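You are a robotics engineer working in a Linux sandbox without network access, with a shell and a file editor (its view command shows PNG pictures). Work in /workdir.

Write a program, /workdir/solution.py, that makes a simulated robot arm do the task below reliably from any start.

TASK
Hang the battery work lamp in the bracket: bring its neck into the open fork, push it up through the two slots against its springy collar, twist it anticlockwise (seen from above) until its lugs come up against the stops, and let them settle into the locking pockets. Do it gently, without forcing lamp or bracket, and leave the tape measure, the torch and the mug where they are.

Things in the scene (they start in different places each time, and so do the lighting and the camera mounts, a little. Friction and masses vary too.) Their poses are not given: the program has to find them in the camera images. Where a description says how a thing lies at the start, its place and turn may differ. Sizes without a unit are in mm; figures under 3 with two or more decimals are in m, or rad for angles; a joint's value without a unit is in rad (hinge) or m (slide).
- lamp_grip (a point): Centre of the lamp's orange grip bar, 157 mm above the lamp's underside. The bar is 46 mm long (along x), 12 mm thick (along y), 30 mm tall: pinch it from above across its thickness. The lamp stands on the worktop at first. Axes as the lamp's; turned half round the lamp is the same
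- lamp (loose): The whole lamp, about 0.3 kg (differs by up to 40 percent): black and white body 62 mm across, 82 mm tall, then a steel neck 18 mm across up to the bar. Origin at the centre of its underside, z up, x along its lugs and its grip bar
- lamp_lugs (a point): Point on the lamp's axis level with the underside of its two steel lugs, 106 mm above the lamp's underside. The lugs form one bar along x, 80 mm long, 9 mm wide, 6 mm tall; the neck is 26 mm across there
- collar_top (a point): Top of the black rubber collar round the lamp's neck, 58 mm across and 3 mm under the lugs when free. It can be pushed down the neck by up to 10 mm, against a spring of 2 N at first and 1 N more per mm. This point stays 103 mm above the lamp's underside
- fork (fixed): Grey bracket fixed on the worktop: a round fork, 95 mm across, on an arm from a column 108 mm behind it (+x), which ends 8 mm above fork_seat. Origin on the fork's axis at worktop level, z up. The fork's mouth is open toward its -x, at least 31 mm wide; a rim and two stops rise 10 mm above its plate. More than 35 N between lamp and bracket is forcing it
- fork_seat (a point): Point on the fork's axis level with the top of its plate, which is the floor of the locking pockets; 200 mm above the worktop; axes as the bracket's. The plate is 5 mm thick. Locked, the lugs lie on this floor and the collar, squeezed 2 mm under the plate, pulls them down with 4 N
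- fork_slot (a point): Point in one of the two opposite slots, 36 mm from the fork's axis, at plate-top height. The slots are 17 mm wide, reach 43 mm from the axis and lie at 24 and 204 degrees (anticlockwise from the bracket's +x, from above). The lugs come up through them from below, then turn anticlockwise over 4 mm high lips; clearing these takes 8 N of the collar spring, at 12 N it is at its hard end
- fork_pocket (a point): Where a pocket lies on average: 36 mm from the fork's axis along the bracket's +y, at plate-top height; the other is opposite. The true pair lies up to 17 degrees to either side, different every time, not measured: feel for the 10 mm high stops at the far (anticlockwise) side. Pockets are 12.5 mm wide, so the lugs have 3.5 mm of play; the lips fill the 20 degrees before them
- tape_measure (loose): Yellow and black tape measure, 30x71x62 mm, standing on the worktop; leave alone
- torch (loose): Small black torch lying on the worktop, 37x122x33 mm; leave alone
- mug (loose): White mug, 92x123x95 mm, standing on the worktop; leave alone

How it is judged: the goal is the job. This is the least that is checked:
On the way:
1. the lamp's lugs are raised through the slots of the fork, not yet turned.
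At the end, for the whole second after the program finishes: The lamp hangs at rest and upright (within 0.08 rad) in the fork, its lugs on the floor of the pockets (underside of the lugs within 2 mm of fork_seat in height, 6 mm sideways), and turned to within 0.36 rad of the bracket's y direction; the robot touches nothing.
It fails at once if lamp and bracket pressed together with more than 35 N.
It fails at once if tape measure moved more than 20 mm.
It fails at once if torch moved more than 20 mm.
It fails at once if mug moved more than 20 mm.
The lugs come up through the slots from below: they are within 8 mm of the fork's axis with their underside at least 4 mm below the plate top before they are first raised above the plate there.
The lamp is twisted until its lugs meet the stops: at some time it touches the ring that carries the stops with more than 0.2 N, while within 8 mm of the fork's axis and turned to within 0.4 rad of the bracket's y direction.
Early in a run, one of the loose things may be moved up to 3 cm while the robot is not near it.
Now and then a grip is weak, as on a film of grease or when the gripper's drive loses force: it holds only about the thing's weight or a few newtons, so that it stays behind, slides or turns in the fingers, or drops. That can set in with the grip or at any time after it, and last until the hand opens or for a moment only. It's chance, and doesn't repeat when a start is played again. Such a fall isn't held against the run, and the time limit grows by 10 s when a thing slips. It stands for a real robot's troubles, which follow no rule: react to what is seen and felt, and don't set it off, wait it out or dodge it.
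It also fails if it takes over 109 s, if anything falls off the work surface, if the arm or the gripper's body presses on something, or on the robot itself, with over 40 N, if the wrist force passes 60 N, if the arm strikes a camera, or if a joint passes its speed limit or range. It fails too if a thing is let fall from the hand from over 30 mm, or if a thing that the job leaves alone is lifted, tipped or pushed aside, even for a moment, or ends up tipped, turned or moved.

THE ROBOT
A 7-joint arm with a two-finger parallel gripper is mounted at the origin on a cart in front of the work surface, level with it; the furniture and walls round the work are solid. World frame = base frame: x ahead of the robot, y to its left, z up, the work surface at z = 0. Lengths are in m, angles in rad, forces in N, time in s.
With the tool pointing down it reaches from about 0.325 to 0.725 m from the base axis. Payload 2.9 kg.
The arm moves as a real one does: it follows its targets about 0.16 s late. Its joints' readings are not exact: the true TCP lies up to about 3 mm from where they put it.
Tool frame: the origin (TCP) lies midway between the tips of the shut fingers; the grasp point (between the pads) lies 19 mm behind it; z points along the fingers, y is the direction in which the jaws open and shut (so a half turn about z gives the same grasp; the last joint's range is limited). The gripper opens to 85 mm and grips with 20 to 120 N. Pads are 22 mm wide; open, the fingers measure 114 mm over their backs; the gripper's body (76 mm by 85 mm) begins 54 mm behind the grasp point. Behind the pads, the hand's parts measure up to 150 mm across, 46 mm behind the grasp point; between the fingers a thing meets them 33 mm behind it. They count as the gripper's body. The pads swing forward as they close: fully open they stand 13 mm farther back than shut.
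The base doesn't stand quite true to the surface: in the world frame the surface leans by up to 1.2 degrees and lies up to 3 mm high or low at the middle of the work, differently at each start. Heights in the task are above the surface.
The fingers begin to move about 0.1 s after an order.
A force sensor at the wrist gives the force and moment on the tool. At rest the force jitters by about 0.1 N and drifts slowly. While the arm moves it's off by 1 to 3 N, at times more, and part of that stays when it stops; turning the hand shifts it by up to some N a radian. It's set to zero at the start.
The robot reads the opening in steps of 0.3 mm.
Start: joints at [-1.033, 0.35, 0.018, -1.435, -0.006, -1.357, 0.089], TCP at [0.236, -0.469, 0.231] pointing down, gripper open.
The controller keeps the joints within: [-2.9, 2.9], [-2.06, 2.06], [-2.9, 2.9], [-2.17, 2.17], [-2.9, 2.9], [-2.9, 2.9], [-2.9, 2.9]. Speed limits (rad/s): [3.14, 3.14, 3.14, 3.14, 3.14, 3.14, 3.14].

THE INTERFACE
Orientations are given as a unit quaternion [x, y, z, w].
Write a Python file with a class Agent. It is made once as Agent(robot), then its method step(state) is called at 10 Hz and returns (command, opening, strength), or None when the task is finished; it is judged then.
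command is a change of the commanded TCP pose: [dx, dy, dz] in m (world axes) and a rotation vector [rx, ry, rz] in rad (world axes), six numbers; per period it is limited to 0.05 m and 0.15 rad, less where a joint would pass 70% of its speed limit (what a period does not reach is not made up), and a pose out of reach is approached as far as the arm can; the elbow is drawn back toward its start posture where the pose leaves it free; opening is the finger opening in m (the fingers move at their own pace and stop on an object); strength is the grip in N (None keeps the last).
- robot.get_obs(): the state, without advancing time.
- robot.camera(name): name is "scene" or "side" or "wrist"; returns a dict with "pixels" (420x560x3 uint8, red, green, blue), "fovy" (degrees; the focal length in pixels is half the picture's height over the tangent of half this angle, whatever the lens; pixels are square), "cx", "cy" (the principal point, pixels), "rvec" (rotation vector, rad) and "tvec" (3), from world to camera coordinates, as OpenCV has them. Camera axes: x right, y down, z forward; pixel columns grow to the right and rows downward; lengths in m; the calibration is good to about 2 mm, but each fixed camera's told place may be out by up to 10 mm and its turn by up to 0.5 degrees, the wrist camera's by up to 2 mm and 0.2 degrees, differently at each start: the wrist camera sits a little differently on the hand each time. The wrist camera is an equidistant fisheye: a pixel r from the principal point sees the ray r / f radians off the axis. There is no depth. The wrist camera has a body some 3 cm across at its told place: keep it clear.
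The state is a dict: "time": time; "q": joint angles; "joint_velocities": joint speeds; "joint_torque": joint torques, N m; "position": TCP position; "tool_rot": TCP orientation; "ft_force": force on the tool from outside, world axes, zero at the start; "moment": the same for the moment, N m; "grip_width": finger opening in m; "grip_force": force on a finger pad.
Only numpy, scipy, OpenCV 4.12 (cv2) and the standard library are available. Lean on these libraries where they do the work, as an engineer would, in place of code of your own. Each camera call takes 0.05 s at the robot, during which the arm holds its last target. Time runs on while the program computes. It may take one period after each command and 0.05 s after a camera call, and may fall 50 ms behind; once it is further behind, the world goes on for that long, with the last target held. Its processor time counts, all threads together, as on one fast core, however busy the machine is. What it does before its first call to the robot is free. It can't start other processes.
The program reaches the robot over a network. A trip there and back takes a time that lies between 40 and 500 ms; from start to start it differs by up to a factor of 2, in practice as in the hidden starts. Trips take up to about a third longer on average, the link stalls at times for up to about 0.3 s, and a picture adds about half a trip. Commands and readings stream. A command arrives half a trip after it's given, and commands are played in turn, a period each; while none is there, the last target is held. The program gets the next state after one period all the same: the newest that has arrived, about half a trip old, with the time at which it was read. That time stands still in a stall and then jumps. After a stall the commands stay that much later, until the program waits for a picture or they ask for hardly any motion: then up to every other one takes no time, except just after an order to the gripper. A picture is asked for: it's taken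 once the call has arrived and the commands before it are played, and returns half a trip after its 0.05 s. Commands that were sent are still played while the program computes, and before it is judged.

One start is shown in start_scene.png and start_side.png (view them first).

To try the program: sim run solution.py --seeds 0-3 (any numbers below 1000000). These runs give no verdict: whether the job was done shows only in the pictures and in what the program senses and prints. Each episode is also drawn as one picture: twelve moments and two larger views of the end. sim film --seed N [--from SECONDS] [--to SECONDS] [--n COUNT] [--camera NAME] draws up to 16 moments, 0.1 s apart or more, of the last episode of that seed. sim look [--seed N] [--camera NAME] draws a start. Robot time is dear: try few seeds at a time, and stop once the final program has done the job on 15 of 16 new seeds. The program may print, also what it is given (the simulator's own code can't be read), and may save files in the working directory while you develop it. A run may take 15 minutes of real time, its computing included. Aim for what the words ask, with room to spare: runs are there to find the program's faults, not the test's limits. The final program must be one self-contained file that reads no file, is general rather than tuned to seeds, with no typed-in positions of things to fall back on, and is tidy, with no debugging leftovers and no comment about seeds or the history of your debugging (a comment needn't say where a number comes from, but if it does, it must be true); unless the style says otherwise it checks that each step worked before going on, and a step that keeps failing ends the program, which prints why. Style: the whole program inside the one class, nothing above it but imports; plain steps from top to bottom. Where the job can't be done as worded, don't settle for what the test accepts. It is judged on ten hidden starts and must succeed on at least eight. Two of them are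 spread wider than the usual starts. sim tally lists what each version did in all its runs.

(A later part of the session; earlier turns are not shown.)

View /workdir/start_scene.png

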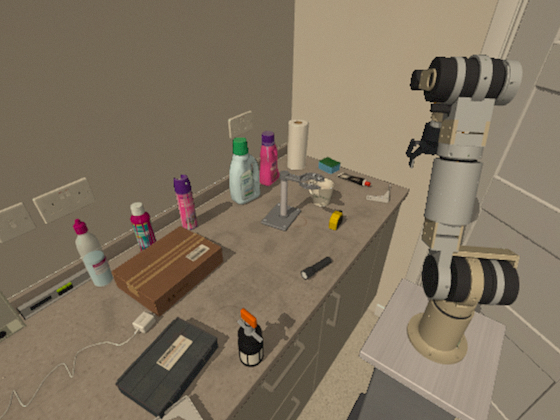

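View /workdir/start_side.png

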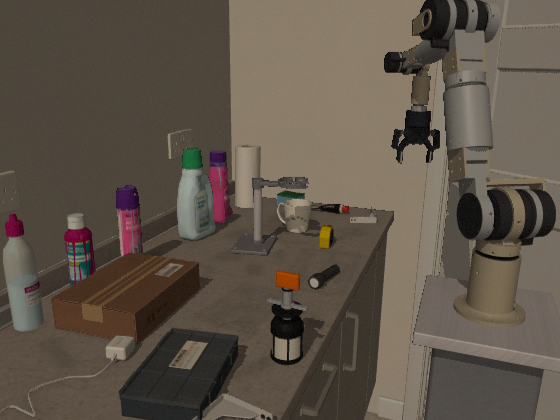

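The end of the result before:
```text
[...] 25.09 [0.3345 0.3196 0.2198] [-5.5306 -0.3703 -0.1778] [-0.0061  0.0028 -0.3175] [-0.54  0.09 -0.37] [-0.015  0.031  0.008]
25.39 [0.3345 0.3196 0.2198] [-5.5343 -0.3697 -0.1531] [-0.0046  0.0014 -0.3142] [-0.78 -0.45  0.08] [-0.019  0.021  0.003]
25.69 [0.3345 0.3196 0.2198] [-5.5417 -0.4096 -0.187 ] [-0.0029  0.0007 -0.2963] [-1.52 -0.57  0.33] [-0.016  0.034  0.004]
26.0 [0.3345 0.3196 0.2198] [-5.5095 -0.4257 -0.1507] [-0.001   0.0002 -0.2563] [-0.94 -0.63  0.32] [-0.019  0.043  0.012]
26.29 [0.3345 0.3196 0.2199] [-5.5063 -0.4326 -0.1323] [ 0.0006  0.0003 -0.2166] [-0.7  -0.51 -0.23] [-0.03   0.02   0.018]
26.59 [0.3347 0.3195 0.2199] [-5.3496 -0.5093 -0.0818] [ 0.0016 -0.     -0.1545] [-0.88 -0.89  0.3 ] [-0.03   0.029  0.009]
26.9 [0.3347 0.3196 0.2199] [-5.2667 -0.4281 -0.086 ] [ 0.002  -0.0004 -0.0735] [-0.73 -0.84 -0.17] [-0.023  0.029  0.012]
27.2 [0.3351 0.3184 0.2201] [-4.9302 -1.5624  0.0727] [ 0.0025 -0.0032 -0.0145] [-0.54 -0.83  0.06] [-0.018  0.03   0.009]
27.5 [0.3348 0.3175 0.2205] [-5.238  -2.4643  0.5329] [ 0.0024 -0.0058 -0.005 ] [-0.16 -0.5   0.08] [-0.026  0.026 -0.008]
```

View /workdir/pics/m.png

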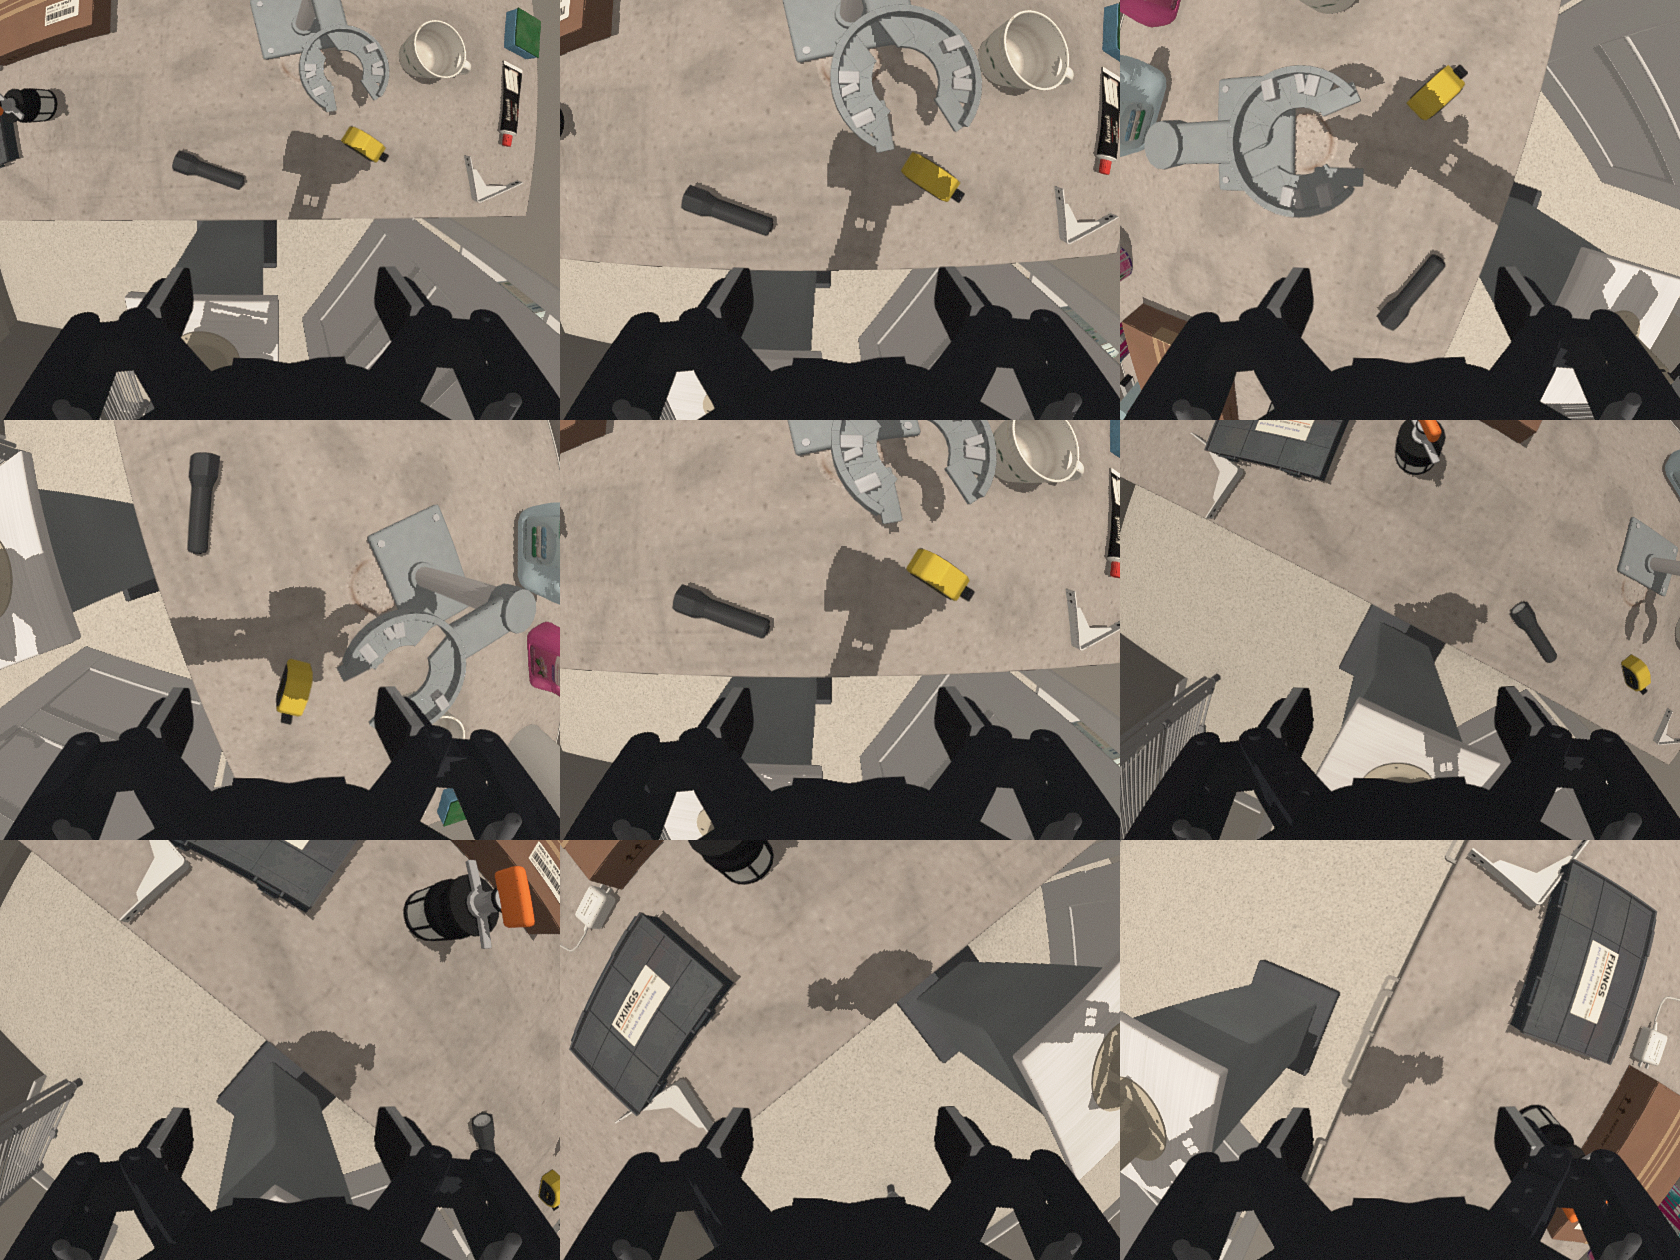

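```bash
cd /workdir; cat > a2.py <<'E'
import numpy as np,pickle,cv2
log,pics=pickle.load(open('d/p1.pkl','rb'))
im=[p[2]['pixels'][:,:,::-1] for p in pics]
z=lambda i,x,y,w,h,k:cv2.resize(im[i][y:y+h,x:x+w],None,fx=k,fy=k,interpolation=cv2.INTER_CUBIC)
cv2.imwrite('pics/m.png',np.vstack([np.hstack([z(3,260,0,170,160,5),z(4,90,60,170,160,5)]),np.hstack([z(5,320,160,170,160,5),z(8,385,0,170,160,5)])]))
cv2.imwrite('pics/m2.png',np.hstack(im[:2]))
E
python3 a2.py
```

View /workdir/pics/m.png

View /workdir/pics/film_3_0.png

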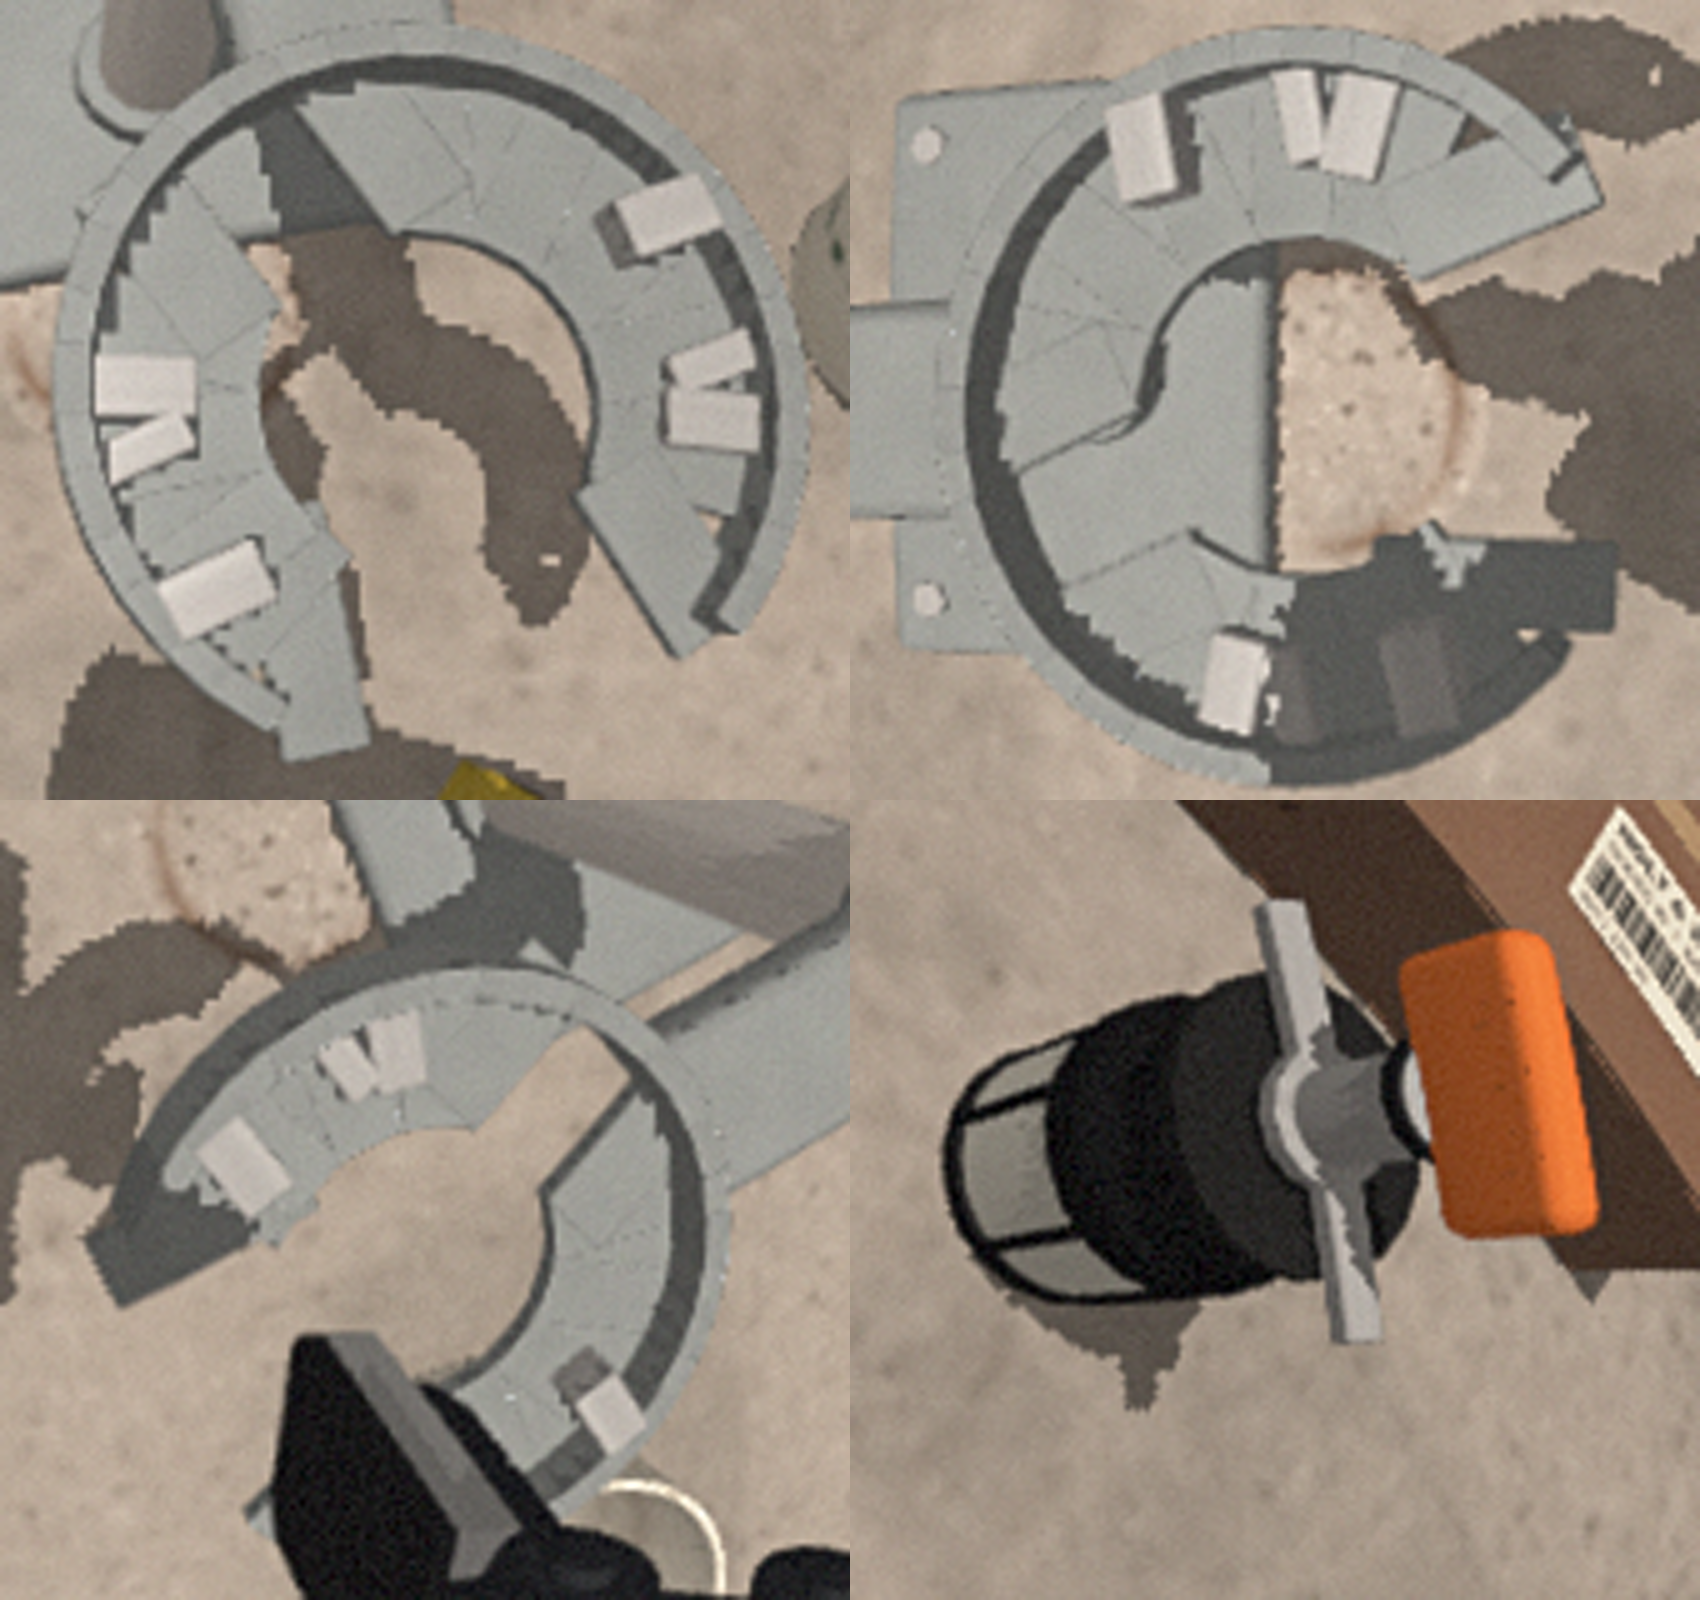

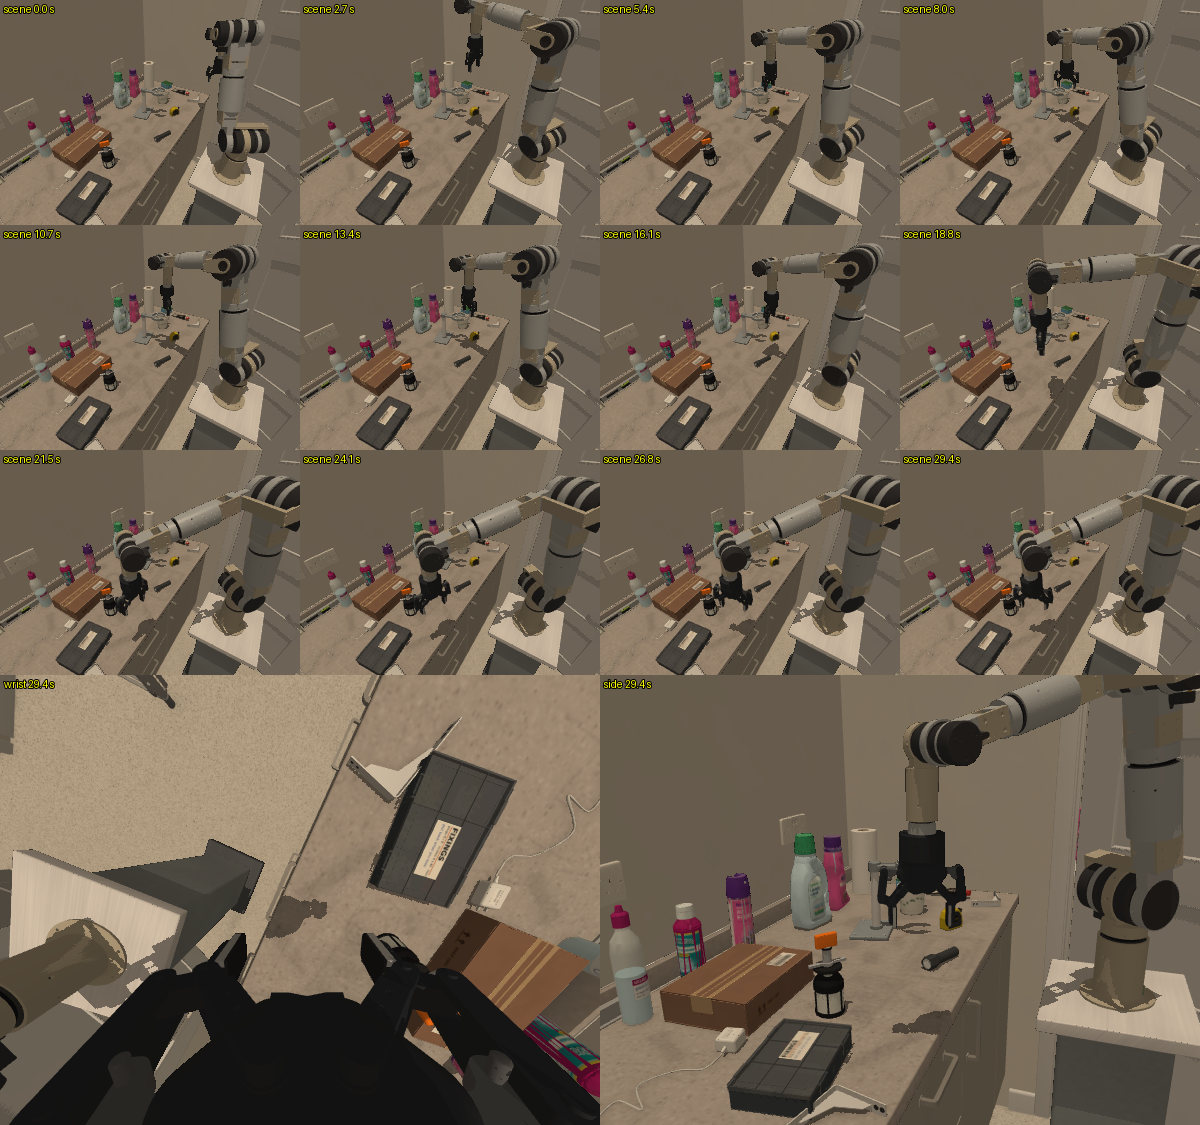

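```bash
cd /workdir; cat > lib.py <<'E'
import numpy as np,pickle,cv2
from scipy.spatial.transform import Rotation as R
from scipy.optimize import least_squares
np.set_printoptions(precision=4,suppress=True,linewidth=200)
def foc(c): return 210/np.tan(np.radians(c['fovy']/2))
def proj(c,P,fish=True):
    X=R.from_rotvec(c['rvec']).apply(P.reshape(-1,3))+c['tvec']; r=np.hypot(X[:,0],X[:,1])+1e-12
    k=np.arctan2(r,X[:,2])/r if fish else 1/X[:,2]
    return (X[:,:2]*k[:,None]*foc(c)+[c['cx'],c['cy']]).reshape(P.shape[:-1]+(2,))
def tri(obs):
    s=least_squares(lambda p:np.concatenate([proj(c,p)-u for c,u in obs]),[.5,-.2,.2]); return s.x,np.abs(s.fun).max()
def rect(c,o,yaw,z,x0=-.06,x1=.13,y=.06,s=5000,fish=True):
    xs=np.arange(x0,x1,1/s); ys=np.arange(y,-y,-1/s); X,Y=np.meshgrid(xs,ys)
    P=R.from_euler('z',yaw).apply(np.c_[X.ravel(),Y.ravel(),0*X.ravel()+z])+o
    uv=proj(c,P,fish).reshape(X.shape+(2,)).astype('f4')
    im=cv2.remap(c['pixels'][:,:,::-1].copy(),uv,None,cv2.INTER_CUBIC)
    for gx in np.arange(x0,x1,.01):
        for gy in np.arange(-y,y,.01): cv2.circle(im,(round((gx-x0)*s),round((y-gy)*s)),3 if abs(gx)<1e-6 or abs(gy)<1e-6 else 1,(0,0,255),-1)
    return im
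E
cat > a3.py <<'E'
from lib import *
log,pics=pickle.load(open('d/p1.pkl','rb')); C=[p[2] for p in pics]
a=lambda u,v:(C[3],np.array([260+(u-2)/5,(v-2)/5])); b=lambda u,v:(C[4],np.array([90+(u-852)/5,60+(v-2)/5])); c=lambda u,v:(C[5],np.array([320+(u-2)/5,160+(v-802)/5]))
t1=tri([a(368,745),b(1617,543),c(122,1306)]);t2=tri([a(680,657),b(1603,203)]);print(t1,t2)
print('slot',tri([a(280,312),b(1190,532),c(477,1131)]),tri([a(392,234),c(550,1193)]))
col=tri([(C[4],np.array([43,144])),(C[5],np.array([519,189]))]);print(col)
print('base',tri([b(897,100),(C[2],np.array([340,-20]))]), tri([b(900,648),(C[5],np.array([437,85]))]),tri([(C[2],np.array([263,60])),(C[3],np.array([240,62])),(C[5],np.array([368,117]))]))
pts=[a(*p) for p in [(53,370),(100,560),(200,680),(560,65),(700,170),(808,400),(780,560)]]+[b(*p) for p in [(1320,27),(1200,45),(1450,60),(1060,690),(1200,775),(950,400)]]+[c(*p) for p in [(725,1270),(680,1390),(580,1495),(470,968)]]
th=np.linspace(0,6.283,2000)
def f(x): 
    P=np.c_[np.cos(th)*x[3],np.sin(th)*x[3],0*th]+x[:3]; out=[]
    for cc,u in pts: out.append(cv2.pointPolygonTest(proj(cc,P).astype('f4'),tuple(u),True))
    return out
s=least_squares(f,[.52,-.22,.21,.047],diff_step=1e-4);print(s.x,s.fun)
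o=s.x[:3]-[0,0,.01]; yaw=np.arctan2(*(col[0]-o)[1::-1]); print(o,yaw,np.linalg.norm((col[0]-o)[:2]))
cv2.imwrite('pics/m.png',np.vstack([np.hstack([rect(C[i],o,yaw,z) for z in (0,.01)]) for i in (3,4,5)]))
E
python3 a3.py
```

View /workdir/pics/m.png

```text
(array([ 0.4981, -0.2155,  0.2047]), np.float64(1.9997051689218779)) (array([ 0.5097, -0.2556,  0.2063]), np.float64(0.5808857865941377))
slot (array([ 0.5513, -0.2041,  0.207 ]), np.float64(1.9128785122215959)) (array([ 0.563 , -0.2185,  0.2034]), np.float64(1.5376113262840363))
(array([ 0.6452, -0.2003,  0.209 ]), np.float64(0.7764363235936571))
base (array([ 0.7297, -0.2563,  0.0117]), np.float64(3.0123112976811512)) (array([ 0.6864, -0.1152,  0.0279]), np.float64(0.42295935852223465)) (array([ 0.5883, -0.1366,  0.0112]), np.float64(2.8702526680123697))
[ 0.5403 -0.2228  0.2154  0.0455] [ 0.4998  0.8927  1.2321  0.9656  1.4337 -0.9491 -0.4909 -0.4959  0.0767 -0.4597 -0.8014 -1.6871  1.6391 -1.7416 -0.7401  1.5222 -1.1042]
[ 0.5403 -0.2228  0.2054] 0.21066053184147798 0.1072699861351356
```

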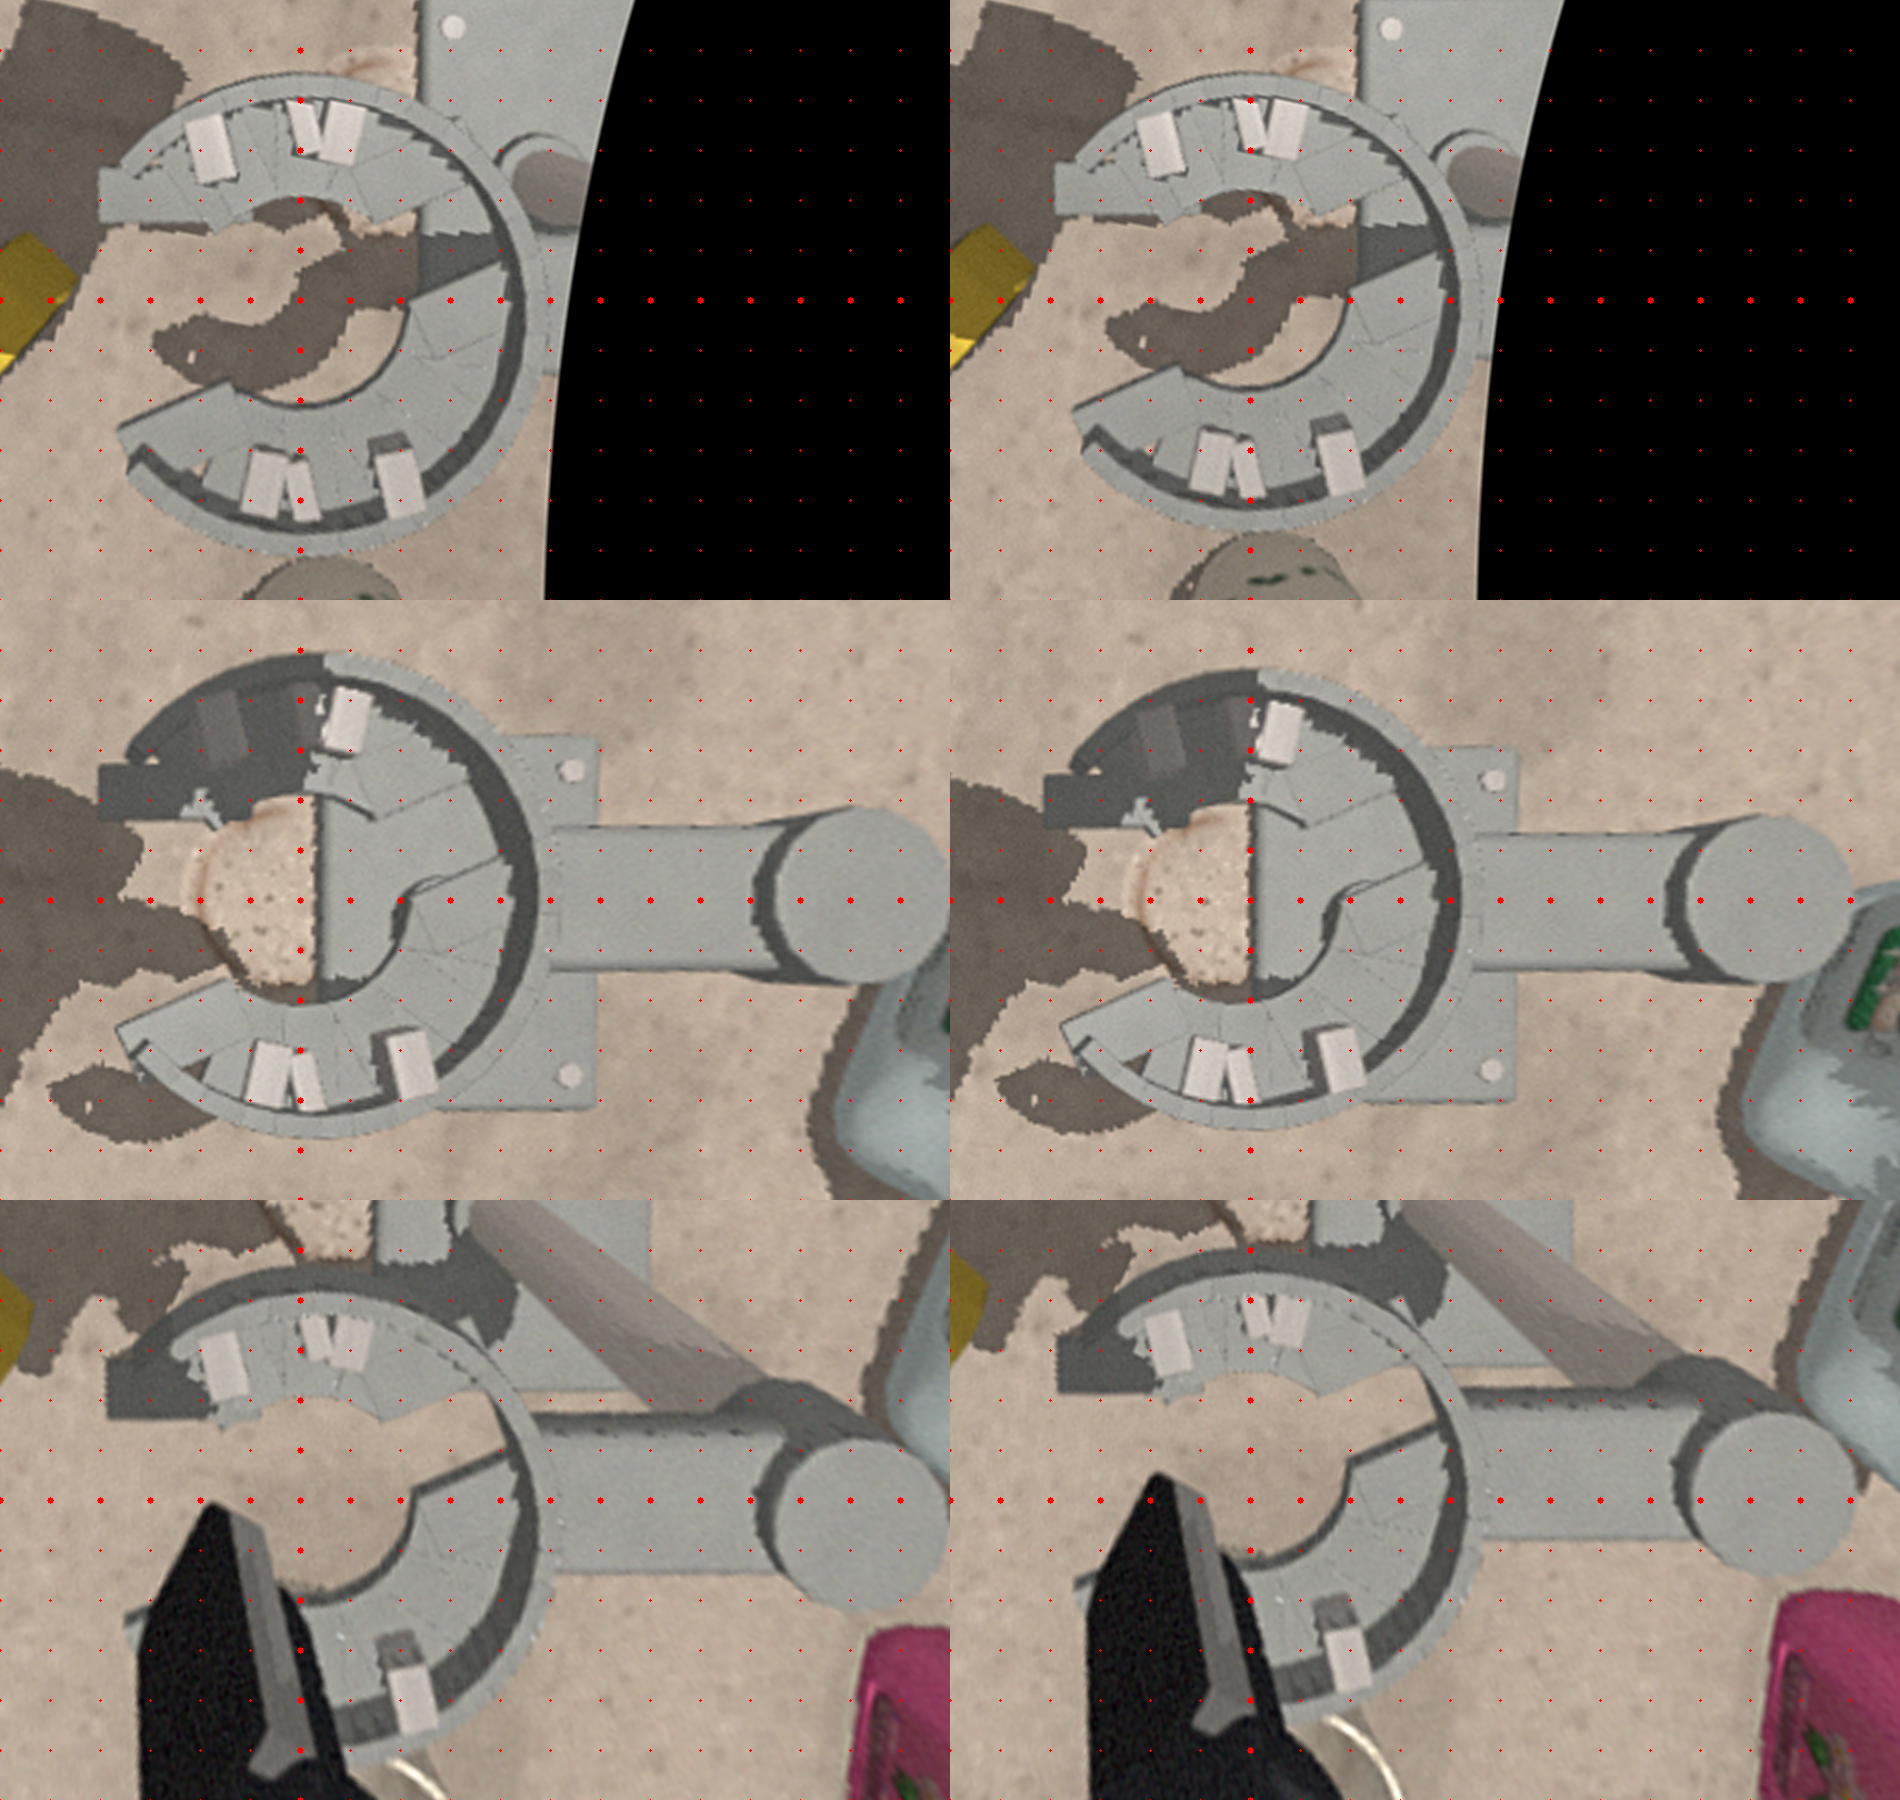

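```bash
cd /workdir; cat > a4.py <<'E'
from lib import *
log,pics=pickle.load(open('d/p1.pkl','rb')); C=[p[2]['pixels'] for p in pics]
ims=[C[2],C[4],C[5],C[8]]+[cv2.imread('pics/look_%d.png'%i)[:,:,::-1] for i in (1,2)]
out=[]
for im in ims:
    L=np.log(cv2.GaussianBlur(im.astype('f4'),(0,0),.7)+8); f=(L[...,1]+L[...,2])/2-L[...,0]
    out.append(np.clip(128+(f+.08)*700,0,255))
cv2.imwrite('pics/m.png',np.vstack([np.hstack(out[:3]),np.hstack(out[3:])]))
print(C[4][140,80],C[4][195,210],C[4][300,100],C[4][150,290],C[8][60,520],C[8][55,508],C[8][30,525],C[0][200:215,190:205].reshape(-1,3)[::12])
E
python3 a4.py
```

View /workdir/pics/m.png

```text
[163 163 158] [92 91 89] [177 161 146] [94 87 78] [169  83  34] [139  67  29] [175 108  76] [[107  97  83]
 [173 154 133]
 [175 157 133]
 [162 147 127]
 [162 149 129]
 [135 125 108]
 [180 161 137]
 [176 159 133]
 [174 156 134]
 [176 158 133]
 [177 158 135]
 [178 159 135]
 [175 160 134]
 [180 163 138]
 [178 159 137]
 [176 159 135]
 [176 157 135]
 [173 154 129]
 [163 146 125]]
[ WARN:0@0.280] global loadsave.cpp:1063 imwrite_ Unsupported depth image for selected encoder is fallbacked to CV_8U.
```

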